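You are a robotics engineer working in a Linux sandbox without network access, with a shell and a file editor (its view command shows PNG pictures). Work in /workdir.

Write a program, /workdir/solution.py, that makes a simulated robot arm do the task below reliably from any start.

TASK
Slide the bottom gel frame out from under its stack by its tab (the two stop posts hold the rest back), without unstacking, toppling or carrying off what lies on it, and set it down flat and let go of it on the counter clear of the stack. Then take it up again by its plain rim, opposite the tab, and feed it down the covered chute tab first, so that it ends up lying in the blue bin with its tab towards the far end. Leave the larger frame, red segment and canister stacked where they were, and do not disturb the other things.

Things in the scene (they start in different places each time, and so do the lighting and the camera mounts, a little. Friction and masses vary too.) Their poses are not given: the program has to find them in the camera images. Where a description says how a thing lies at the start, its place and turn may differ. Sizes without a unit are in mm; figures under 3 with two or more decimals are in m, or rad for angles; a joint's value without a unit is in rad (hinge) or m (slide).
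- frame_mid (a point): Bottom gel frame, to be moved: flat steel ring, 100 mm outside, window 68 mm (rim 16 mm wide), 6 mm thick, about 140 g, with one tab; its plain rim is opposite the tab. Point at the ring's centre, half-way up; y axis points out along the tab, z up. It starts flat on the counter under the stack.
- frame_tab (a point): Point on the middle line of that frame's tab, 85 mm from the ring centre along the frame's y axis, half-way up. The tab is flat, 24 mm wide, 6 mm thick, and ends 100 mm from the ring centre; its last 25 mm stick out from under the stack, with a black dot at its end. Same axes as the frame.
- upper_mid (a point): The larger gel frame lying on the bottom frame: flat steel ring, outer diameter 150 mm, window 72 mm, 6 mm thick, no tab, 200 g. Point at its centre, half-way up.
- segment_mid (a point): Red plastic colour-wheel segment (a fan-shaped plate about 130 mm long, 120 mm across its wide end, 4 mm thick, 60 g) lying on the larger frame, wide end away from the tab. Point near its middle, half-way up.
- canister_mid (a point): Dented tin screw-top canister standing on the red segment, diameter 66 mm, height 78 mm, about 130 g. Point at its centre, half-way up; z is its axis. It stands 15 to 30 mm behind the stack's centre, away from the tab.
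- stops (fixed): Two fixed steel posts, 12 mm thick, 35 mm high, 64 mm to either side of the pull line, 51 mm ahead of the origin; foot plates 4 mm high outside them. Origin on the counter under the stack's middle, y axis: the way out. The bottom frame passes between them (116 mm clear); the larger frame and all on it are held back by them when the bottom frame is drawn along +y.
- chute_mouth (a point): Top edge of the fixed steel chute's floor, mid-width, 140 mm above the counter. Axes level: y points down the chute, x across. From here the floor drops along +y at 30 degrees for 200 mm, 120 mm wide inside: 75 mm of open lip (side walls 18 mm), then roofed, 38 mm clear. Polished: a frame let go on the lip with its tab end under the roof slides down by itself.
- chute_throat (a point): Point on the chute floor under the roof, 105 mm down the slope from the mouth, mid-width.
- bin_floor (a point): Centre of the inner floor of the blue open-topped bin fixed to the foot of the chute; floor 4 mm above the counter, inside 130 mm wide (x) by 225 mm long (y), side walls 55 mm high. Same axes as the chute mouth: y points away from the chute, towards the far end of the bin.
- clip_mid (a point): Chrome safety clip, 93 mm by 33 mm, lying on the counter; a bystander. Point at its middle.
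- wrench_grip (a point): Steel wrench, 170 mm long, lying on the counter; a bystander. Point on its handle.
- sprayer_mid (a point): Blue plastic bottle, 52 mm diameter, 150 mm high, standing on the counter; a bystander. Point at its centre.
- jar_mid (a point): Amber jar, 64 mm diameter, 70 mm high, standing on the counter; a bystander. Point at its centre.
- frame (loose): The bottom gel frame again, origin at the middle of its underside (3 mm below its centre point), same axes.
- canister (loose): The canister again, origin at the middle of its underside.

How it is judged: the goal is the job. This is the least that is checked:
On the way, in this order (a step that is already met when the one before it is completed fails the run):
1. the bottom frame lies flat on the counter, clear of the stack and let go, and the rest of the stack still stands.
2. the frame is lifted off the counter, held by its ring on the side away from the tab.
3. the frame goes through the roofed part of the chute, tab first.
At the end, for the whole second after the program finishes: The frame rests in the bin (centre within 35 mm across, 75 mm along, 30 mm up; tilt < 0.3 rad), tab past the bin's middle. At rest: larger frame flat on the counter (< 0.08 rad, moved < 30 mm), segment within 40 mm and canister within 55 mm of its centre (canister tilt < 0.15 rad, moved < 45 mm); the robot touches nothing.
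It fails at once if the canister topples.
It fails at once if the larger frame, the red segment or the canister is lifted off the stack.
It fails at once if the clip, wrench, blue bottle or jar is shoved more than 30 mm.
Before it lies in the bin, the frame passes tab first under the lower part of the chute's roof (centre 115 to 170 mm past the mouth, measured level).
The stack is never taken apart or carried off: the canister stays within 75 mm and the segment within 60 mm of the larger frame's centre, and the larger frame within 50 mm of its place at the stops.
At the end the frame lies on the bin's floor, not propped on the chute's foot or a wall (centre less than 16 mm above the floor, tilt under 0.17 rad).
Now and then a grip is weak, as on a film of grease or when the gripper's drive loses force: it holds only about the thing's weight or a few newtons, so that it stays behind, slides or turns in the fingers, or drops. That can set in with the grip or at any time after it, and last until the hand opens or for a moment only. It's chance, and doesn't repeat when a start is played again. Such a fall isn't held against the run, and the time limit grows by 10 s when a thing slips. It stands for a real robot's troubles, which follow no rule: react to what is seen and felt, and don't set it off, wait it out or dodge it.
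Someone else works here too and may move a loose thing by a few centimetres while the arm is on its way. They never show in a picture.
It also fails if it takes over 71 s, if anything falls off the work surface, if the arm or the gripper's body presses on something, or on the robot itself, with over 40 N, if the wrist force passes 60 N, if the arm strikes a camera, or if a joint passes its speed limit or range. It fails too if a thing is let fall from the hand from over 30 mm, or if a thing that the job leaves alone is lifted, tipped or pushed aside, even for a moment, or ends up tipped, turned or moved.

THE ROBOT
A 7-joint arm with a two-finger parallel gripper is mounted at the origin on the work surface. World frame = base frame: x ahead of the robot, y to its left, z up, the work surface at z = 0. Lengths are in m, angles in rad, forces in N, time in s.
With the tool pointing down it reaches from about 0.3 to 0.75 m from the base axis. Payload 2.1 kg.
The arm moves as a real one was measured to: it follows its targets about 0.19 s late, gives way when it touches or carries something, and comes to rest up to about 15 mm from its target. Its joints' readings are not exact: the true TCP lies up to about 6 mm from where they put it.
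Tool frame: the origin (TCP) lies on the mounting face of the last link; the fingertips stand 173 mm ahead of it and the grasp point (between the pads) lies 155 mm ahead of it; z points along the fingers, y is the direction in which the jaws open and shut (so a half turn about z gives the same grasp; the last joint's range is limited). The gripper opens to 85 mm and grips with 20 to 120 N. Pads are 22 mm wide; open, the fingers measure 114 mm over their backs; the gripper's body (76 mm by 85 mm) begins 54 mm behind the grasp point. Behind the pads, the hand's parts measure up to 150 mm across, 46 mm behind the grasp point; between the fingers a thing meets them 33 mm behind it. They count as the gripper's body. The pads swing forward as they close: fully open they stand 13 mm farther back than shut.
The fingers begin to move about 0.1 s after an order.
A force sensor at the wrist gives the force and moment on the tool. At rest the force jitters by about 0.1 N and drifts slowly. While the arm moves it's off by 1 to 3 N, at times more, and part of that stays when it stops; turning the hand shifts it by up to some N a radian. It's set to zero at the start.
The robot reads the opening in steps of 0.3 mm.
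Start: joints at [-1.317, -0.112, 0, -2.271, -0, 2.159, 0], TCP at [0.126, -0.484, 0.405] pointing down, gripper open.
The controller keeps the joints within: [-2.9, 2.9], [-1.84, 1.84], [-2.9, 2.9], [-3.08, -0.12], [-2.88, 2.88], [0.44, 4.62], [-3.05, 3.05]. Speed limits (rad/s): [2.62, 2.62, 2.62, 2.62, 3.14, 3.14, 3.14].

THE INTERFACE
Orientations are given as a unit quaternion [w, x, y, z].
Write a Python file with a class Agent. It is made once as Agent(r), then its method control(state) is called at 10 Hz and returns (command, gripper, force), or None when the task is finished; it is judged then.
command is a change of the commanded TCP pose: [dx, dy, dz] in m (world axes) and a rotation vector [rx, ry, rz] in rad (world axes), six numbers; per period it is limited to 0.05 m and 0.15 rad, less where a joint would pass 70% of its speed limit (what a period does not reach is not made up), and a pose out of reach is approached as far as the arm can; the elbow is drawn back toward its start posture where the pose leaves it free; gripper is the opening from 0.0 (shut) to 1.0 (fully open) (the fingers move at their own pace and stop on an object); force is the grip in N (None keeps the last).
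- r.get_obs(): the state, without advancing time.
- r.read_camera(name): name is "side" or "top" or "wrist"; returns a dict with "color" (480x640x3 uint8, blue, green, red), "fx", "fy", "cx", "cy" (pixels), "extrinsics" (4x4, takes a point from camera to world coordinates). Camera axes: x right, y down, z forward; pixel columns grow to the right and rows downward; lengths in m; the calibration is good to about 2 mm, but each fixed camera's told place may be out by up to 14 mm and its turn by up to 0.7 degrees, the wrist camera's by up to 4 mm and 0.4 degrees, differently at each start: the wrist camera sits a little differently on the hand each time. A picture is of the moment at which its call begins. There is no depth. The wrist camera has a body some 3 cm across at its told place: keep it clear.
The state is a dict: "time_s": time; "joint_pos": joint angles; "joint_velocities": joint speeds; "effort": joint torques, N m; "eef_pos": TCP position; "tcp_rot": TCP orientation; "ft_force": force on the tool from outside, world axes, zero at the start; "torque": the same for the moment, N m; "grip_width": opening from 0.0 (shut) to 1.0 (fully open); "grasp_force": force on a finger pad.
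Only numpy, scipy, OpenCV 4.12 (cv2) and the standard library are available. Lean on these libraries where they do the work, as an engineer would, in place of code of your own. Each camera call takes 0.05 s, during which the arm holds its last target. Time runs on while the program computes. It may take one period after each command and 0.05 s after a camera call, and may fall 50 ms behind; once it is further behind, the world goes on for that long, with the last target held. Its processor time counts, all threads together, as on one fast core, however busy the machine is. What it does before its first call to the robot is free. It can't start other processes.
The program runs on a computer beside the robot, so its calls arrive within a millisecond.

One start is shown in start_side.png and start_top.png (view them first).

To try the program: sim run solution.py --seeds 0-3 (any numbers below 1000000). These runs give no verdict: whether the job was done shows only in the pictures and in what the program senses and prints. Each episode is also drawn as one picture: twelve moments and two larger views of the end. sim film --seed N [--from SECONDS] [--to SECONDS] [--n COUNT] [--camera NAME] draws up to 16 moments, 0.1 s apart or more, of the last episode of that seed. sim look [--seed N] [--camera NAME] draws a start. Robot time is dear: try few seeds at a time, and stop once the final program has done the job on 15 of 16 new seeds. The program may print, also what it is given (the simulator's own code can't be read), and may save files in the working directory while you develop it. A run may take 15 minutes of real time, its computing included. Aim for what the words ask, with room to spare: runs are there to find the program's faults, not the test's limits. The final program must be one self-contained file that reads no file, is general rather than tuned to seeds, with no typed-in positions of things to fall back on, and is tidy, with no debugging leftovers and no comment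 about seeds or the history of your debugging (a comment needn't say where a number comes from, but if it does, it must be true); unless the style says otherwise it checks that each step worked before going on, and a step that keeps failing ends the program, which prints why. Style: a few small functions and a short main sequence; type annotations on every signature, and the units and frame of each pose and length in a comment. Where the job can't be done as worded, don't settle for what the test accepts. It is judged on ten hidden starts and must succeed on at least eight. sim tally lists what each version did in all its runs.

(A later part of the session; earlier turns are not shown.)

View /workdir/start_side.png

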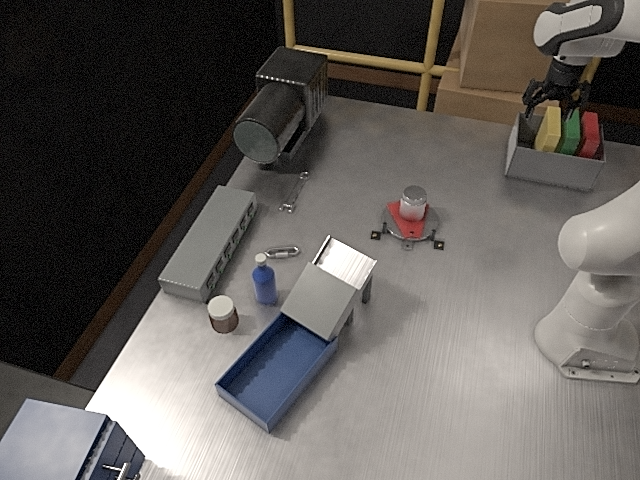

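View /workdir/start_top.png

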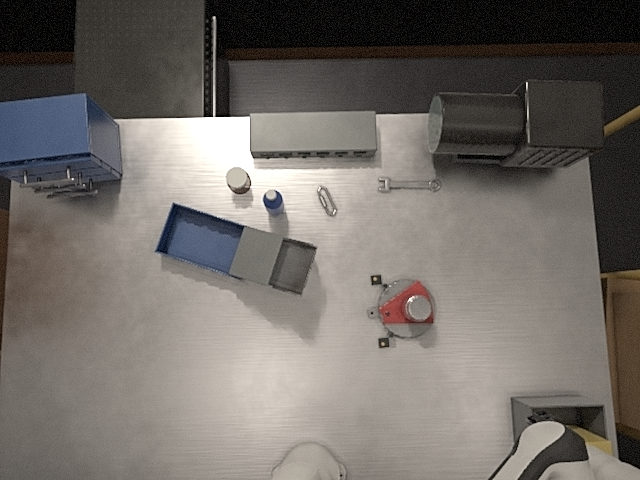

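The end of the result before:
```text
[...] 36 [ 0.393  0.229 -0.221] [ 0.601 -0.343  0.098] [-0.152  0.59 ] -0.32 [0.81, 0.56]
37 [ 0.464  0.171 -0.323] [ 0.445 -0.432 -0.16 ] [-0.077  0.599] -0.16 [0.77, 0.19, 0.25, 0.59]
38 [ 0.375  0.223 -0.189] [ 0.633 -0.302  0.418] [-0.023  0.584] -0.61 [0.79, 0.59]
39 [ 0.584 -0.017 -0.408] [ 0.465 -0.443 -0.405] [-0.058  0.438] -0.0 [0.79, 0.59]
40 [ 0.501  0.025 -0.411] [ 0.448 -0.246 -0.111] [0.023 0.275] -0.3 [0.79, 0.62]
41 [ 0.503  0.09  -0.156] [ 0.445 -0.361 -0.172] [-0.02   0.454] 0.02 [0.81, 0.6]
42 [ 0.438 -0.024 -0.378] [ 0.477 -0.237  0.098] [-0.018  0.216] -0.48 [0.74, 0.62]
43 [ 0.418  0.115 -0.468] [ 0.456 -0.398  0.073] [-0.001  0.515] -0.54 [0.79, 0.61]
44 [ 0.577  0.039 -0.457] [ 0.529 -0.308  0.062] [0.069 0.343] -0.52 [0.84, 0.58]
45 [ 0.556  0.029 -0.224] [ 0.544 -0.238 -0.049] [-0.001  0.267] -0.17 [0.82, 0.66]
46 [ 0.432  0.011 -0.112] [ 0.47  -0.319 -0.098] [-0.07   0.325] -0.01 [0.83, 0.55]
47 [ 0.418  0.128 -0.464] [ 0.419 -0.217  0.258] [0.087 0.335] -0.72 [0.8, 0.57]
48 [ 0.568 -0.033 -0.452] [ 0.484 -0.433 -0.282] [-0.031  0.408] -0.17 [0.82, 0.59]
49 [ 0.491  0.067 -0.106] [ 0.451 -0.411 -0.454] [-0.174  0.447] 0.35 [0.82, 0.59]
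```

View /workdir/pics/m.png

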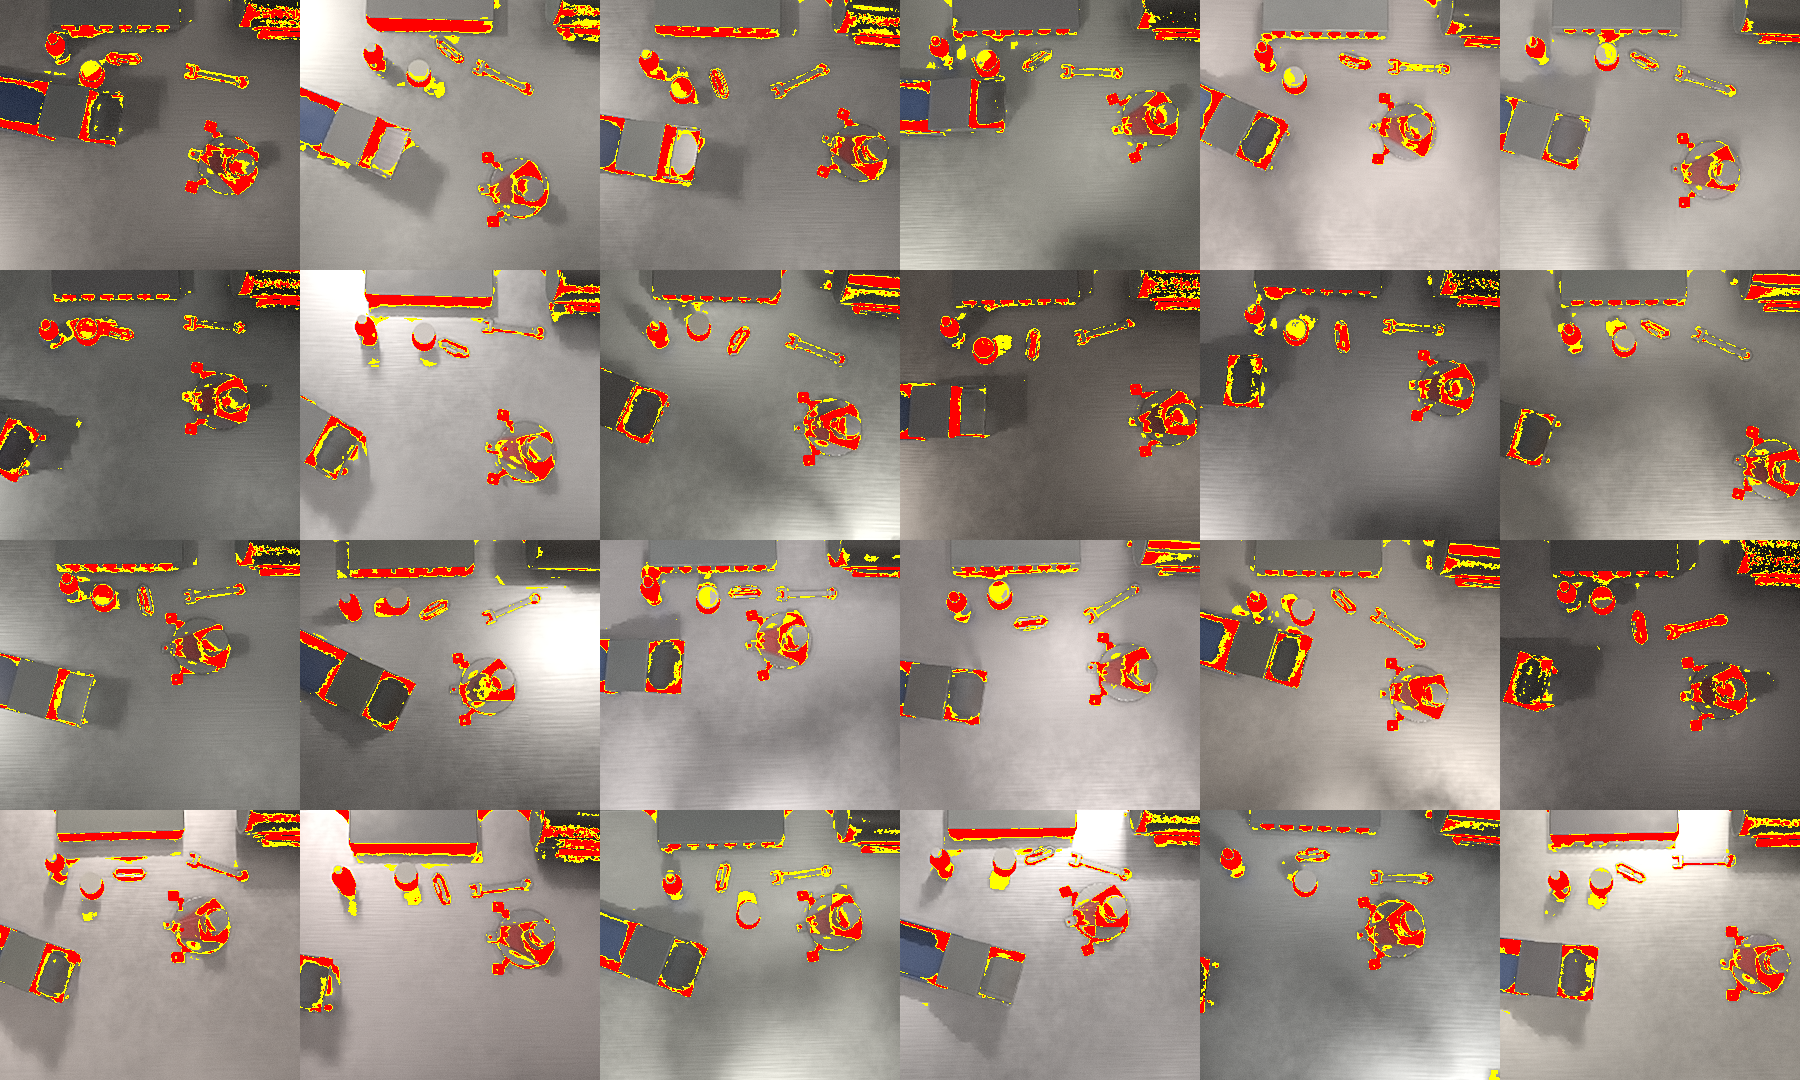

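```bash
cd /workdir && cat solution.py
```

```bash
cd /workdir && cat hooks.py t6.py probe0.py fault.py; ls; ls d | head -100
```

```text
"""Draw the bottom gel frame out of its stack, set it down, and feed it down the chute.

Lengths are in m, angles in rad, forces in N and times in s throughout.
The world frame is the robot's base frame: x ahead, y to the left, z up from the counter.
A *pose* is [x, y, z, yaw] in the world frame unless a comment names another frame.
A *hand pose* is [x, y, z, yaw, pitch] of the point between the fingertips, world frame: yaw is
the heading of the tool's x axis, pitch leans the hand about that axis (0: straight down).
An *edge model* is an (n, 2, 3) array of points and edge directions in its object's frame.
"""
from collections import deque
from typing import (Any, Callable, Generator, Iterable, Iterator, NamedTuple, Optional, Sequence,
                    TypeVar)

import cv2
import numpy as np
from scipy.spatial.transform import Rotation

Array = np.ndarray
Result = TypeVar("Result")
Steps = Generator[Array, None, Result]  # yields one arm command per control period

PERIOD = 0.1
TIP = np.array([0.0, 0.0, 0.173])  # fingertips, tool frame
STROKE = 0.085                     # jaw opening when fully open
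THICKNESS = 0.006                  # of the frame
DOT_Y = 0.092                      # from the ring's centre to the dot on the tab
SLOPE = np.pi / 6                  # of the chute
DROOP = 0.035                      # of the frame when held by its rim
MOUTH_HEIGHT = 0.14                # above the counter
BIN_FLOOR = (0, 0.281, -0.136, 0)  # pose of the middle of the bin's floor, mouth's frame
READY = (-0.09, 0.045)             # fingertips down the slope and above it, before feeding
BEND_Y = 0.105                     # ring centre along the pull line once it is past the posts
CLEAR = 0.158                      # ring centre to stack centre that counts as clear
ERROR_LIMIT = np.array([0.008] * 3 + [0.02] * 3)  # most shift and turn that is fed back
LOOK_HEIGHT = 0.11                 # fingertips above the counter for a close look
TRIES = 6


class Failure(Exception):
    """A step could not be done; the message says why."""


class Grip(NamedTuple):
    """A way of holding the frame."""
    pose: Array     # of the fingertips, in the gel frame's own axes
    width: float    # of the part between the pads
    opening: float  # of the jaws on the way down
    force: float


class Site(NamedTuple):
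    """Poses found by the survey."""
    chute: Array  # the mouth
    stops: Array  # on the counter under the stack's middle
    park: Array   # where the frame is to be set down


# ---------------------------------------------------------------- geometry

def place(pose: Array, points: Any) -> Array:
    """Take points (..., 3) from the frame of `pose` to the world."""
    return np.asarray(points) @ Rotation.from_euler("z", pose[3]).as_matrix().T + pose[:3]


def local(pose: Array, points: Array) -> Array:
    """Take world points (..., 3) to the frame of `pose`."""
    return (points - pose[:3]) @ Rotation.from_euler("z", pose[3]).as_matrix()


def compose(pose: Array, inner: Sequence[float]) -> Array:
    """World pose of the pose `inner`, which is given in the frame of `pose`."""
    return np.r_[place(pose, inner[:3]), pose[3] + inner[3]]


def wrap(angle: float) -> float:
    return (angle + np.pi) % (2 * np.pi) - np.pi


def hand_at(pose: Array, up: float = 0.0, pitch: float = 0.0) -> Array:
    """Hand pose `up` above `pose`, its yaw within the last joint's half turn either way."""
    bearing = np.arctan2(pose[1], pose[0])
    return np.r_[pose[:2], pose[2] + up, bearing + wrap(pose[3] - bearing), pitch]


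def on_slope(across: float, down: float, above: float) -> Array:
    """Point in the mouth's frame, from distances across, down and square to the chute floor."""
    return Rotation.from_euler("x", -SLOPE).apply([across, down, above])


def ring_grip(turn: float) -> Grip:
    """One finger in the window and one outside, `turn` round the ring from the plain rim."""
    return Grip(compose(np.array([0, 0, 0, turn]), [0, -0.042, 0, 0]), 0.017, 0.040, 60.0)


RIM_GRIP = ring_grip(0.0)
TAB_GRIP = Grip(np.array([0, 0.095, 0, np.pi / 2]), 0.024, 0.044, 60.0)  # camera over the ring


# ---------------------------------------------------------------- edge models

def outline(*corners: Any, step: float = 0.01) -> Array:
    """Edge model of the line through `corners`, with a point about every `step`."""
    parts = []
    for start, end in zip(np.array(corners[:-1]), np.array(corners[1:])):
        length = np.linalg.norm(end - start)
        count = max(3, round(length / step))
        points = start + (end - start) * (np.arange(count)[:, None] + 0.5) / count
        parts.append(np.stack([points, np.tile((end - start) / length, (count, 1))], 1))
    return np.concatenate(parts)


def circle(centre: Sequence[float], radius: float, count: int) -> Array:
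    """Edge model of a level circle."""
    angle = np.linspace(0, 2 * np.pi, count, endpoint=False)
    spoke = np.stack([np.cos(angle), np.sin(angle), 0 * angle], 1)
    return np.stack([centre + radius * spoke, np.cross([0, 0, 1], spoke)], 1)


def mirrored(*halves: Array, axis: int = 0) -> Array:
    """Edge model of `halves` together with their mirror image along `axis`."""
    half = np.concatenate(halves)
    return np.concatenate([half, half * (1 - 2 * np.eye(3)[axis])])


FINGERS = mirrored(  # the pads when fully open, tool frame
    outline((0.005, 0.043, 0.16), (-0.0085, 0.043, 0.16), step=0.0015),
    outline((-0.0085, 0.043, 0.16), (-0.0085, 0.049, 0.16), step=0.0007),
    outline((-0.0097, 0.045, 0.154), (-0.0097, 0.045, 0.13), step=0.003),
    outline((0.011, 0.043, 0.154), (0.011, 0.043, 0.14), step=0.003), axis=1)
STOPS = mirrored(  # foot plates and their bolts
    outline((0.07, 0.06, 0.004), (0.07, 0.082, 0.004), (0.096, 0.082, 0.004),
            (0.096, 0.056, 0.004), (0.085, 0.056, 0.004), step=0.005),
    circle((0.086, 0.072, 0.008), 0.005, 10))
UPPER_FRAME = circle((0, 0, 0.012), 0.075, 24)  # in the stops' frame
CHUTE = mirrored(  # roof, mouth, lip walls and bin rim, in the mouth's frame
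    outline(*(on_slope(x, y, 0.042) for x, y in
              [(0, 0.075), (0.064, 0.075), (0.064, 0.2), (0, 0.2)])),
    outline(on_slope(0, 0, 0), on_slope(0.06, 0, 0)),
    outline(on_slope(0.064, 0, 0.018), on_slope(0.064, 0.07, 0.018)),
    outline((0.069, 0.22, -0.085), (0.069, 0.397, -0.085), (0, 0.397, -0.085), step=0.02))
RING = np.concatenate([circle((0, 0, THICKNESS), 0.05, 56), circle((0, 0, THICKNESS), 0.034, 40)])
RING_IN_VIEW = RING[(RING[:, 0, 0] < 0.004) & (RING[:, 0, 1] > -0.02)]  # beside the holding hand
DOT = circle((0, 0, THICKNESS), 0.0038, 16)  # origin on the underside, below the dot
TAB = mirrored(outline((0.012, 0.052, THICKNESS), (0.012, 0.1, THICKNESS), (0, 0.1, THICKNESS),
                       step=0.003))
FRAME = np.concatenate([RING, TAB, circle((0, DOT_Y, THICKNESS), 0.0038, 16)])


# ---------------------------------------------------------------- vision

class View:
    """One picture, with the means to match edge models to it."""

    def __init__(self, shot: dict, extrinsics: Array) -> None:
        self.color = shot["color"]
        self.focal = np.array([shot["fx"], shot["fy"]])
        self.centre = np.array([shot["cx"], shot["cy"]])
        self.axes, self.origin = extrinsics[:3, :3], extrinsics[:3, 3]
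        # Edge direction as a doubled angle, so that light-on-dark and dark-on-light agree;
        # its length saturates, so that faint edges count nearly as much as strong ones.
        image = cv2.GaussianBlur(cv2.log(self.color.astype(np.float32) + 20), (0, 0), 0.9)
        gx, gy = (cv2.Sobel(image, -1, dx, 1 - dx, scale=1 / 8) for dx in (1, 0))
        xx, yy, xy = (cv2.transform(g, np.full((1, 3), 1 / 3)) for g in (gx * gx, gy * gy, gx * gy))
        energy = xx + yy + 0.015 ** 2
        self.edges = cv2.merge([(yy - xx) / energy, -2 * xy / energy])

    def pixels(self, points: Array) -> Array:
        """Pixel positions of world points."""
        ray = (points - self.origin) @ self.axes
        return ray[..., :2] / ray[..., 2:] * self.focal + self.centre

    def ground(self, pixels: Array, height: float) -> Array:
        """World points at z = `height` seen at `pixels` (n, 2)."""
        ray = np.c_[(pixels - self.centre) / self.focal, np.ones(len(pixels))] @ self.axes.T
        return self.origin + ray * (height - self.origin[2]) / ray[:, 2:]

    def agreement(self, edges: Array, model: Array, pose: Array, shifts: Array) -> Array:
        """How well (up to 1) `model` lies on `edges` at `pose` moved by each of `shifts`."""
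        points = place(pose, model[:, 0])
        along = self.pixels(place(pose, model[:, 0] + 1e-3 * model[:, 1])) - self.pixels(points)
        angle = 2 * np.arctan2(along[:, 1], along[:, 0])
        where = self.pixels(points + shifts[:, None]).astype(np.float32)
        seen = cv2.remap(edges, where, None, cv2.INTER_LINEAR).reshape(len(shifts), -1)
        return seen @ np.c_[np.cos(angle), np.sin(angle)].ravel() / len(model)

    def fit(self, model: Array, pose: Array, step: float, xy: float = 0.0, z: float = 0.0,
            yaw: float = 0.0) -> tuple[Array, float]:
        """Best pose of `model` within +-xy, z, yaw of `pose`, and its score; coarse to fine."""
        pixel = np.linalg.norm(pose[:3] - self.origin) / self.focal[0]
        unit = np.array([1, 1, 1.5, 1 / np.linalg.norm(model[:, 0, :2], axis=1).mean()])
        span = np.array([xy, xy, z, yaw])
        while True:
            edges = cv2.GaussianBlur(self.edges, (0, 0), max(0.6, 0.5 * step / pixel))
            *offsets, turns = (np.linspace(-s, s, 2 * int(np.ceil(s / (step * u) - 1e-6)) + 1)
                               for s, u in zip(span, unit))
            shifts = np.stack(np.meshgrid(*offsets), -1).reshape(-1, 3)
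            scores = np.array([self.agreement(edges, model, pose + [0, 0, 0, turn], shifts)
                               for turn in turns])
            turn, shift = np.unravel_index(scores.argmax(), scores.shape)
            pose = pose + np.r_[shifts[shift], turns[turn]]
            if step < 0.8 * pixel:
                return pose, float(scores.max())
            span, step = np.minimum(span, step * unit), step / 2

    def patches(self, channel: int, height: float) -> Iterator[tuple[Array, float, float, float]]:
        """Patches where one colour channel leads the others, strongest colour first, taken to lie
        at z = `height`: world xy of the centre, heading of the long side, width and length."""
        smooth = cv2.GaussianBlur(self.color, (0, 0), 1.2).astype(np.float32) + 5
        lead = smooth[..., channel] / np.delete(smooth, channel, axis=2).max(axis=2)
        for ratio in np.median(lead) * np.array([1.4, 1.25, 1.15, 1.08]):
            mask = (lead > ratio).astype(np.uint8)
            for contour in cv2.findContours(mask, cv2.RETR_EXTERNAL, cv2.CHAIN_APPROX_SIMPLE)[0]:
                if cv2.contourArea(contour) > 150:
                    points = self.ground(contour[:, 0], height)[:, :2].astype(np.float32)
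                    centre, (a, b), degrees = cv2.minAreaRect(points)
                    if np.hypot(*centre) < 1.0:
                        yield np.array(centre), np.radians(degrees + 90 * (b > a)), *sorted((a, b))


def first_match(fits: Iterable[tuple[Array, float]], least: float, what: str) -> Array:
    """The first of the poses that scores `least`; a failure if none does."""
    for pose, score in fits:
        if score >= least:
            return pose
    raise Failure(f"cannot make out {what}")


def spot_chute(views: list[View]) -> Array:
    """Rough pose of the mouth: the chute's model tried at both ends of bin-sized blue patches."""
    guesses = (compose(np.r_[centre, MOUTH_HEIGHT, heading + turn], [0, -0.295, 0, 0])
               for view in views for centre, heading, width, length in view.patches(0, 0.04)
               if 0.09 < width < 0.26 and 0.14 < length < 0.34 for turn in (-np.pi / 2, np.pi / 2))
    return first_match((view.fit(CHUTE, guess, 0.007, xy=0.07, yaw=0.25)
                        for guess in guesses for view in views), 0.5, "the chute")


def spot_stops(views: list[View]) -> Array:
    """Rough pose of the stops: their model tried round segment-sized red patches."""
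    model = np.concatenate([STOPS, UPPER_FRAME])
    guesses = (np.r_[centre, 0, 0] for view in views
               for centre, _, width, length in view.patches(2, 0.016)
               if width > 0.045 and 0.07 < length < 0.18)
    return first_match((view.fit(model, guess, 0.005, xy=0.045, yaw=np.pi)
                        for guess in guesses for view in views), 0.38, "the stack")


def find_by_dot(view: View, guess: Array, reach: float, stops: Array) -> Optional[Array]:
    """Pose of a frame that may be partly under the stack, its dot within `reach` of `guess`'s.
    While most of the ring is hidden the yaw of `guess` is kept: the pads will square the tab."""
    dot, score = view.fit(DOT, compose(guess, [0, DOT_Y, 0, 0]), 0.0012, xy=reach)
    if score < 0.65:
        return None
    model = np.concatenate([RING, TAB]) - [[0, DOT_Y, 0], [0, 0, 0]]
    uncovered = np.linalg.norm(local(stops, place(dot, model[:, 0]))[:, :2], axis=1) > 0.08
    if uncovered.mean() > 0.55:
        dot, _ = view.fit(model[uncovered], dot, 0.001, yaw=0.35)
    return compose(dot, [0, -DOT_Y, 0, 0])


def find_by_ring(view: View, guess: Array, reach: float) -> Optional[Array]:
    """Pose of a frame lying in the open, at any turn, its centre within `reach` of `guess`."""
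    pose, _ = view.fit(RING, guess, max(0.002, reach / 50), xy=reach)
    pose, _ = view.fit(FRAME[len(RING):], pose, 0.002, yaw=np.pi)
    pose, score = view.fit(FRAME, pose, 0.001, xy=0.002, yaw=0.04)
    return pose if score > 0.38 else None


def sits_square(view: View) -> bool:
    """Whether the frame, seen in the tool frame, sits level in the rim grip rather than hangs."""
    def match(droop: float) -> float:
        tilt = Rotation.from_euler("x", np.pi - droop)
        centre = np.r_[TIP + tilt.apply(-RIM_GRIP.pose[:3]), 0]
        return view.fit(RING_IN_VIEW @ tilt.as_matrix().T, centre, 0.001, xy=0.001)[1]

    level = max(map(match, (0.02, 0.05, 0.08, 0.11)))
    return level > max(0.2, max(map(match, np.arange(0.2, 0.7, 0.05))) - 0.08)


# ---------------------------------------------------------------- the arm

def attitude(hand: Array) -> Rotation:
    """Tool orientation of a hand pose."""
    return Rotation.from_euler("ZX", [hand[3], np.pi - hand[4]])


class Arm:
    """Fingertip motion with the arm's standing error trimmed out, the jaws, and the cameras."""

    def __init__(self, robot: Any) -> None:
        self.robot = robot
        self.sense(robot.get_obs())
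        self.sent = self.state["eef_pos"], self.rotation  # commanded TCP pose
        self.goal = np.r_[self.tip, self.rotation.as_euler("ZYX")[0], 0.0]  # hand pose
        self.recent = deque([self.goal] * 4, maxlen=4)  # goals that the arm is still following
< truncated lines 295-391 >
...----------------------------------------- planning

def chute_gap(chute: Array, points: Array) -> Array:
    """Level distance of world points from the footprint of chute and bin."""
    offset = np.abs(local(chute, points)[..., :2] - [0, 0.198])
    return np.linalg.norm(np.maximum(offset - [0.069, 0.2], 0), axis=-1)


def stack_gap(stops: Array, points: Array) -> Array:
    """Level distance of world points (n, 3) from the stack and the stops."""
    offset = local(stops, points)[:, None, :2] - [[0, 0], [0.08, 0.066], [-0.08, 0.066]]
    return (np.linalg.norm(offset, axis=2) - [0.08, 0.024, 0.024]).min(axis=1)


def room(chute: Array, stops: Array, pose: Array) -> float:
    """Least margin, to obstacles and to the arm's limits, of an upright hand whose fingertips
    are on the counter at `pose`."""
    upper = place(pose, [[0, 0.035, 0], [0, -0.035, 0], [-0.05, 0, 0]])  # discs of 42 mm radius
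    fingers = place(pose, [[0, 0.02, 0], [0, -0.02, 0]])                 # discs of 15 mm radius
    wrist_turn = abs(wrap(pose[3] - np.arctan2(pose[1], pose[0])))
    return min(chute_gap(chute, upper).min() - 0.042, stack_gap(stops, fingers).min() - 0.015,
               np.hypot(*pose[:2]) - 0.29, 0.77 - np.hypot(*pose[:2]), 0.2 * (2.8 - wrist_turn))


def choose_park(chute: Array, stops: Array) -> Array:
    """Frame pose with room for both grips, veering from the pull line to get it and to stay on
    the robot's side of the counter."""
    bend = compose(compose(stops, [0, BEND_Y, 0, 0]), TAB_GRIP.pose)

    def merit(veer: float, run: float) -> tuple[float, Array]:
        park = compose(compose(stops, [0, BEND_Y, 0, veer]), [0, run, 0, 0])
        tab, rim = compose(park, TAB_GRIP.pose), compose(park, RIM_GRIP.pose)
        gap = min(room(chute, stops, pose) for pose in (tab, rim, (bend + tab) / 2))
        gap = min(gap, np.linalg.norm((park - stops)[:2]) - CLEAR + 0.01)
        stretch = max(0.0, np.hypot(*tab[:2]) - 0.52)
        return min(gap, 0.025) - 0.01 * abs(veer) - 0.01 * run - 0.1 * stretch, park

    options = [merit(veer, run) for veer in np.linspace(-1.0, 1.0, 21)
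               for run in (0.06, 0.07, 0.08, 0.09, 0.1)]
    return max(options, key=lambda option: option[0])[1]


def way_out(site: Site, frame: Array) -> list[Array]:
    """Frame poses that lead from `frame` between the posts to the parking place."""
    y = local(site.stops, frame[:3])[1]
    return [compose(site.stops, [0, along, 0, 0]) for along in (y + 0.02, BEND_Y)
            if y + 0.01 < along <= BEND_Y] + [site.park]


def is_clear(site: Site, frame: Array) -> bool:
    """Whether the frame is clear of the stack."""
    return np.linalg.norm((frame - site.stops)[:2]) > CLEAR


def can_lift(site: Site, frame: Array) -> bool:
    """Whether the frame can rise straight up past the chute."""
    return chute_gap(site.chute, place(frame, FRAME[:, 0])).min() > 0.02


def choose_grip(site: Site, frame: Array) -> Grip:
    """The rim grip if the hand fits there, else the grip with most room."""
    def margin(grip: Grip) -> float:
        return room(site.chute, site.stops, compose(frame, grip.pose))

    if margin(RIM_GRIP) > 0.003:
        return RIM_GRIP
    grip = max([TAB_GRIP, *map(ring_grip, np.linspace(-2.2, 2.2, 12))], key=margin)
    if margin(grip) < 0:
        raise Failure("the frame lies where the hand does not fit")
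    return grip


def nearest_free(site: Site, frame: Array, grip: Grip) -> Array:
    """Frame pose near `frame`, rather towards the robot than away, that it can be slid to with
    `grip` and then lifted from by its plain rim."""
    steps = np.arange(-0.21, 0.211, 0.015)
    moves = np.stack(np.meshgrid(steps, steps, [0], [-0.5, 0, 0.5]), -1).reshape(-1, 4)
    outward = np.maximum(np.hypot(*(frame + moves)[:, :2].T) - np.hypot(*frame[:2]), 0)
    for pose in frame + moves[np.argsort(np.abs(moves) @ [1, 1, 0, 0.1] + 2 * outward)]:
        points = place(pose, FRAME[:, 0])
        if (chute_gap(site.chute, points).min() > 0.03
                and stack_gap(site.stops, points).min() > 0.01
                and min(room(site.chute, site.stops, compose(pose, g.pose))
                        for g in (grip, RIM_GRIP)) > 0.012):
            return pose
    return site.park


# ---------------------------------------------------------------- the steps

def survey(arm: Arm) -> Steps[Site]:
    """Find chute and stops with the fixed cameras, then exactly from close by; returns the Site."""
    views = [arm.look("top"), arm.look("side")]
    chute, stops = spot_chute(views), spot_stops(views)
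    yield from arm.move(hand_at(compose(chute, [0.045, 0.08, 0, 0]), up=0.11))
    fingers = arm.look(from_tool=True).fit(FINGERS, np.zeros(4), 0.001, xy=0.006, z=0.006)
    arm.camera_shift = -first_match([fingers], 0.4, "the fingertips")[:3]
    view = yield from arm.look_from()
    chute = first_match([view.fit(CHUTE, chute, 0.004, xy=0.048, z=0.006, yaw=0.08)], 0.4,
                        "the chute from close by")

    arm.opening = TAB_GRIP.opening
    over_tab = compose(stops, TAB_GRIP.pose)
    view = yield from arm.look_from(hand_at(over_tab, up=0.2), hand_at(over_tab, up=LOOK_HEIGHT))
    stops, _ = view.fit(STOPS, stops, 0.003, xy=0.048, yaw=0.12)
    stops = first_match([view.fit(STOPS, stops, 0.001, xy=0.004, z=0.009, yaw=0.02)], 0.45,
                        "the stops from close by")
    return Site(chute, stops, choose_park(chute, stops))


def still_there(arm: Arm, site: Site, frame: Array, within: float) -> Optional[Array]:
    """The frame's pose seen from close by, or None if it is not `within` of the pose `frame`."""
    if np.linalg.norm((frame - site.stops)[:2]) < 0.115:  # much of the ring is covered
        seen = find_by_dot(arm.look(), frame, within, site.stops)
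    else:
        seen, _ = arm.look().fit(RING, frame, 0.002, xy=0.044)
    if seen is None or np.linalg.norm((seen - frame)[:2]) > within:
        print("the frame is not where it was")
        return None
    return seen


def take_hold(arm: Arm, site: Site, frame: Array, grip: Grip) -> Steps[Optional[Array]]:
    """Come down round the frame, feel for the counter and grip; returns its pose or None."""
    arm.opening, arm.force = grip.opening, grip.force
    above = hand_at(compose(frame, grip.pose), up=0.04)
    yield from arm.move(np.r_[above[:2], arm.goal[2], above[3:]], above)
    yield from arm.wait(0.3)
    frame = still_there(arm, site, frame, 0.015)
    if frame is None:
        return None
    target = compose(frame, grip.pose)
    yield from arm.move(hand_at(target, up=0.022))
    yield from arm.settle(0.002)
    free = arm.state["ft_force"][2]
    reached = yield from arm.move(hand_at(target, up=0.004), speed=0.03,
                                  stop=lambda: arm.state["ft_force"][2] - free > 4.0)
    if not reached or not (yield from arm.touch(0.018)) or arm.goal[2] > target[2] + 0.004:
        print("the fingers did not come down on the counter")
        return None
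    yield from arm.move(arm.goal + [0, 0, 0.0025, 0, 0])  # the pads swing forward as they close
    if still_there(arm, site, frame, 0.009) is None:
        return None
    arm.opening = 0.0
    yield from arm.wait(0.6)
    return frame if arm.holds(grip) else None


def let_go(arm: Arm, grip: Grip) -> Steps[None]:
    """Open the jaws and rise to looking height; empty jaws stay shut so as to brush nothing."""
    if not arm.empty():
        arm.opening = grip.opening
        yield from arm.wait(0.4)
    yield from arm.move(np.r_[arm.goal[:2], max(arm.goal[2], LOOK_HEIGHT), arm.goal[3:]])
    arm.opening = grip.opening


def below_hand(arm: Arm, site: Site, grip: Grip) -> Array:
    """Pose of a frame on the counter straight below where `grip` would now hold it."""
    hand = np.r_[arm.tip[:2], site.stops[2], arm.goal[3] - grip.pose[3]]
    return compose(hand, np.r_[-grip.pose[:3], 0])


def drag(arm: Arm, grip: Grip, frames: list[Array]) -> Steps[None]:
    """Slide the held frame along the counter through poses, as far as the grip lasts."""
    path = [hand_at(compose(frame, grip.pose)) for frame in frames]
    if not (yield from arm.move(*(np.r_[hand[:2], arm.goal[2], hand[3:]] for hand in path),
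                                speed=0.05, stop=lambda: arm.strained() or not arm.holds(grip))):
        print("the grip gave way or the frame snagged while it was being slid")
        arm.goal = np.r_[arm.tip[:2], arm.goal[2:]]
    yield from arm.wait(0.2)


def look_for_frame(arm: Arm, guess: Array, height: float) -> Steps[Optional[Array]]:
    """Look down with the fingertips `height` above `guess`; returns the frame's pose or None."""
    over = hand_at(compose(guess, [0.17 * height, 0, 0, 0]), up=height)
    view = yield from arm.look_from(np.r_[arm.goal[:2], over[2], arm.goal[3:]], over)
    return find_by_ring(view, guess, 0.6 * height)


def slide_out(arm: Arm, site: Site) -> Steps[Array]:
    """Draw the frame out by its tab and let go; returns its pose, seen clear of the stack."""
    frame = site.stops
    for _ in range(TRIES):
        view = yield from arm.look_from(hand_at(compose(frame, TAB_GRIP.pose), up=LOOK_HEIGHT))
        seen = find_by_dot(view, frame, 0.05, site.stops)
        frame = frame if seen is None else seen
        if seen is not None and not is_clear(site, frame):
            if (held := (yield from take_hold(arm, site, frame, TAB_GRIP))) is not None:
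                yield from drag(arm, TAB_GRIP, way_out(site, held))
                frame = below_hand(arm, site, TAB_GRIP)
            yield from let_go(arm, TAB_GRIP)
        if is_clear(site, frame):
            seen = yield from look_for_frame(arm, frame, LOOK_HEIGHT)
            if seen is not None and is_clear(site, seen):
                return seen
            frame = frame if seen is None else seen
    raise Failure("could not draw the frame clear of the stack")


def over_lip(site: Site, down: float, above: float) -> Array:
    """Hand pose `down` the slope from the mouth and `above` the chute floor that holds the frame
    mid-width and parallel to the floor."""
    return hand_at(compose(site.chute, np.r_[on_slope(0, down, above), 0]), pitch=SLOPE - DROOP)


def carry(arm: Arm, site: Site) -> Steps[bool]:
    """Lift the frame and bring its tab over the lip, checking the grip; False if it gives way."""
    def lost() -> bool:
        return not arm.holds(RIM_GRIP) or arm.strained(12.0)

    start, ready = arm.goal, over_lip(site, *READY)
    for hand in (start + [0, 0, 0.035, 0, 0], np.r_[start[:2], ready[2], start[3:]], ready):
        arrived = yield from arm.move(hand, speed=0.2, stop=lost)
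        yield from arm.wait(0.2)
        if not arrived or lost() or not sits_square(arm.look(from_tool=True)):
            print("the grip gave way while the frame was being carried")
            return False
    return True


def feed(arm: Arm, site: Site) -> Steps[bool]:
    """Pass the tab under the roof, lay the frame on the lip and draw the finger out of its
    window; False if the way in is blocked."""
    if not (yield from arm.move(over_lip(site, -0.08, 0.016), over_lip(site, 0.0, 0.012),
                                speed=0.07, stop=lambda: arm.strained(12.0))):
        print("the frame caught on the chute")
        yield from arm.move(over_lip(site, *READY))
        return False
    yield from arm.settle(0.002)
    if not arm.empty():
        yield from arm.touch(0.024)
    arm.opening = 0.03
    yield from arm.wait(0.3)
    yield from arm.move(arm.goal + np.r_[attitude(arm.goal).apply([0, 0, -0.03]), 0, 0],
                        over_lip(site, -0.03, 0.08), speed=0.15)
    return True


def put_back(arm: Arm, spot: Array) -> Steps[None]:
    """If the frame is still in the fingers, lay it down again at the pose `spot`; let go."""
    rest = hand_at(compose(spot, RIM_GRIP.pose), up=0.003)
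    for hand in (np.r_[rest[:2], arm.goal[2], rest[3:]], rest):
        yield from arm.move(hand, speed=0.12, stop=lambda: arm.empty() or arm.strained(20.0))
    yield from arm.wait(0.3)
    yield from let_go(arm, RIM_GRIP)


def search(arm: Arm, site: Site, grip: Grip, fed: bool) -> Steps[Array]:
    """Find the frame: below the hand, below the lip or in the bin (there first if it was `fed`)."""
    here = below_hand(arm, site, grip)
    if not fed:
        yield from arm.wait(0.2)
        if (frame := find_by_ring(arm.look(), here, 0.6 * arm.goal[2])) is not None:
            return frame
    arm.opening = STROKE
    in_bin, below_lip = (compose(site.chute, p) for p in (BIN_FLOOR, (0, -0.07, -MOUTH_HEIGHT, 0)))
    for spot in (in_bin, below_lip, site.park) if fed else (here, below_lip, site.park, in_bin):
        if (frame := (yield from look_for_frame(arm, spot, 0.24))) is not None:
            return frame
    raise Failure("the frame is neither in the bin nor lying flat on the counter")


def deliver(arm: Arm, site: Site, frame: Array) -> Steps[Array]:
    """Take the frame by its plain rim and send it down the chute, starting over after a slip;
    returns its pose in the bin. A frame that lies awkwardly is first slid into the open."""
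    for _ in range(TRIES):
        grip, fed = choose_grip(site, frame), False
        held = yield from take_hold(arm, site, frame, grip)
        if held is not None and not (grip is RIM_GRIP and can_lift(site, held)):
            yield from drag(arm, grip, [nearest_free(site, held, grip)])
        if held is None or grip is not RIM_GRIP or not arm.holds(grip):
            yield from let_go(arm, grip)
        else:
            spot = below_hand(arm, site, grip)
            fed = (yield from carry(arm, site)) and (yield from feed(arm, site))
            if not fed:
                yield from put_back(arm, spot)
        frame = yield from search(arm, site, grip, fed)
        if np.all(np.abs(local(compose(site.chute, BIN_FLOOR), frame[:3])[:2]) < [0.035, 0.075]):
            return frame
    raise Failure("could not get the frame into the bin")


def do_job(arm: Arm) -> Steps[None]:
    """The main sequence."""
    site = yield from survey(arm)
    frame = yield from slide_out(arm, site)
    frame = yield from deliver(arm, site, frame)
    along, turn = local(site.chute, frame[:3])[1] - BIN_FLOOR[1], wrap(frame[3] - site.chute[3])
    if along < -0.055 or abs(turn) > 0.8:
        raise Failure("the frame is in the bin, but on the chute's foot or the wrong way round")
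    print(f"done: the frame lies {along:+.3f} m from the bin's middle, turned {turn:+.2f} rad")


class Agent:
    def __init__(self, r: Any) -> None:
        self.arm = Arm(r)
        self.job = do_job(self.arm)

    def control(self, state: dict) -> Optional[tuple[Array, float, float]]:
        self.arm.sense(state)
        try:
            return next(self.job), self.arm.opening / STROKE, self.arm.force
        except StopIteration:
            pass
        except Failure as reason:
            print(f"stopped: {reason}")
        return None
```

```text

# ---- development hooks
import pickle as _p, time as _t
np.set_printoptions(precision=4,suppress=True,linewidth=170)
_L={'log':[],'fits':[]}
_of=View.fit
_names={id(v):k for k,v in list(globals().items()) if isinstance(v,np.ndarray)}
def _f(s,m,*a,**k):
    r=_of(s,m,*a,**k); t=_L['log'][-1][0]['time_s'] if _L['log'] else 0
    if len(m)==len(RING_IN_VIEW) and s.origin[0]<0:
        _L.setdefault('ih',[]).append((r[1],(t,s.color,s.pixels(place(r[0],m[:,0])),r)));return r
    if (s.origin[2]<.9 or t>1) and len(m)!=56:
        _L.setdefault('txt',[]).append(f"  {t:5.1f} fit {_names.get(id(m),len(m))} {r[0]} {r[1]:.2f} d {((r[0]-a[0])*1e3).round(1)}");_L.setdefault('sc',[]).append(f'{_names.get(id(m),len(m))}:{r[1]:.2f}')
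    _L['fits'].append((t,s.color,s.pixels(place(r[0],m[:,0])),r,(s.focal,s.centre,s.axes,s.origin),a[0],_names.get(id(m),len(m))))
    return r
View.fit=_f
_oc=Agent.control
def _c(s,st):
    _L['log'].append((st,s.arm.goal.copy(),s.arm.trim.copy(),s.arm.opening))
    try: r=_oc(s,st)
    except Exception:
        import traceback; print(traceback.format_exc()); r=None
    if r is None:
        F=np.array([np.linalg.norm(l[0]['ft_force']) for l in _L['log']]);print('  maxF',F.max().round(1),'at',_L['log'][F.argmax()][0]['time_s'])
        _L['end']={n:s.arm.robot.read_camera(n)['color'] for n in('top','side','wrist')}
        k=int(_t.time()*10)%100000; print(' '.join(_L.get('sc',[])));print('record',k)
        _p.dump(_L,open(f'/workdir/d/r_{k}.pkl','wb'))
    return r
Agent.control=_c
_ot=Arm.touch
def _tt(s,d):
    r=yield from _ot(s,d); print(f"  {s.state['time_s']:5.1f} touch",r,s.tip); return r
Arm.touch=_tt

_os=sits_square
def sits_square(v):
    r=_os(v);ih=_L.pop('ih');sc=[x[0] for x in ih];b=max(ih,key=lambda x:x[0])[1];_L['fits'].append(b);print(f'  {b[0]:5.1f} inhand',r,round(max(sc[:4]),2),round(max(sc[4:]),2),'w',round(_L['log'][-1][0]['grip_width']*85,1));return r
import pickle,glob,time
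from solution import *
np.set_printoptions(precision=3,suppress=True,linewidth=190)
of=View.fit;S=[]
def f(s,m,*a,**k):
    r=of(s,m,*a,**k);S.append(round(r[1],2));return r
View.fit=f;ims=[];out=[]
for i,fn in enumerate(sorted(glob.glob('d/s_*'))):
    d=pickle.load(open(fn,'rb'));V=[View(d[n],d[n]['extrinsics']) for n in('top','side')];S.clear()
    c,s=spot_chute(V),spot_stops(V);out.append((fn,c,s));print(i,c[[0,1,3]],s[[0,1,3]],local(s,c[:3])[:2],round(c[3]-s[3],2),S)
    if i<24:
        g=cv2.GaussianBlur(V[0].color,(0,0),.8);m=cv2.medianBlur(g,31);e=np.abs(np.log((g+10.)/(m+10.))).max(2)
        im=V[0].color.copy();im[e>.18]=(0,255,255);im[e>.28]=(0,0,255);ims.append(im[130:400,200:500])
pickle.dump(out,open('d/lay.pkl','wb'))
cv2.imwrite('pics/m.png',np.vstack([np.hstack(ims[i:i+6]) for i in range(0,24,6)]))
import pickle, time, numpy as np, os
class Agent:
    def __init__(s, r): s.r=r
    def control(s, st):
        d={n:s.r.read_camera(n) for n in ("top","side","wrist")}
        d['st']=st
        n=len([f for f in os.listdir('/workdir/d') if f.startswith('s_')])
        pickle.dump(d,open(f'/workdir/d/s_{time.time_ns()}.pkl','wb'))
        return None
_oc2=Agent.control
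_F={'until':-1,'done':False,'n':0}
def _c2(s,st):
    r=_oc2(s,st)
    if r is None: return r
    a=s.arm;w=a.width;t=st['time_s']
    if a.opening==0 and st['grasp_force']>30: _F['n']+=1
    else: _F['n']=0
    if not _F['done'] and a.opening==0 and st['grasp_force']>30 and (COND):
        _F.update(done=True,until=t+DUR,w=w+GAP);print('FAULT at',t,a.tip)
    if t<_F['until'] and a.opening==0: return r[0],_F['w']/STROKE,r[2]
    return r
Agent.control=_c2
ba.py
cmp.py
coarse.py
d
dev.py
fa.py
fault.py
fb.py
fc.py
fd.py
fe.py
ff.py
fg.py
g.py
g2.py
hooks.py
id.py
m.py
o.txt
pics
probe0.py
probe1.py
probe2.py
show.py
solution.py
start_side.png
start_top.png
t1.py
t2.py
t3.py
t4.py
t5.py
t6.py
vis.py
wk.py
lay.pkl
old
p_1799224489406893922.pkl
p_1799224489691955755.pkl
r_4031.pkl
r_4053.pkl
r_4333.pkl
r_4465.pkl
r_4649.pkl
r_4660.pkl
r_4920.pkl
r_4938.pkl
r_4957.pkl
r_5128.pkl
r_5328.pkl
r_5626.pkl
r_5715.pkl
r_5989.pkl
r_65761.pkl
r_66916.pkl
r_66921.pkl
r_67222.pkl
r_68337.pkl
r_68369.pkl
r_70182.pkl
s_1799224180519371663.pkl
s_1799224186476685868.pkl
s_1799224186513874075.pkl
s_1799224186611982030.pkl
s_1799224187419202951.pkl
s_1799224192917652144.pkl
s_1799224193233835935.pkl
s_1799224193234555165.pkl
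s_1799224194148505190.pkl
s_1799224198849257230.pkl
s_1799224199391783168.pkl
s_1799224199473782303.pkl
s_1799226447966442222.pkl
s_1799227097591787972.pkl
s_1799227103648653511.pkl
s_1799227103848369879.pkl
s_1799227103944351793.pkl
s_1799227104127034872.pkl
s_1799227109501449932.pkl
s_1799227109923073287.pkl
s_1799227110119569465.pkl
s_1799227110405751918.pkl
s_1799227116012305874.pkl
s_1799227116263009839.pkl
s_1799227116349741594.pkl
s_1799227116642859986.pkl
s_1799227122072564772.pkl
s_1799227122124004559.pkl
s_1799227122590573032.pkl
s_1799227122624421270.pkl
s_1799227127811612360.pkl
s_1799227128384027096.pkl
s_1799227128857190218.pkl
s_1799227128878434087.pkl
s_1799227134281003035.pkl
s_1799227134764174446.pkl
s_1799227134783958145.pkl
s_1799227134789659694.pkl
s_1799227140603750328.pkl
s_1799227140644972085.pkl
s_1799227140673591234.pkl
s_1799227141080033419.pkl
s_1799227146863493845.pkl
s_1799227146895742413.pkl
s_1799227146924299201.pkl
s_1799227147001201887.pkl
s_1799227152697744307.pkl
s_1799227152932032703.pkl
s_1799227153080296014.pkl
s_1799227153118949412.pkl
```

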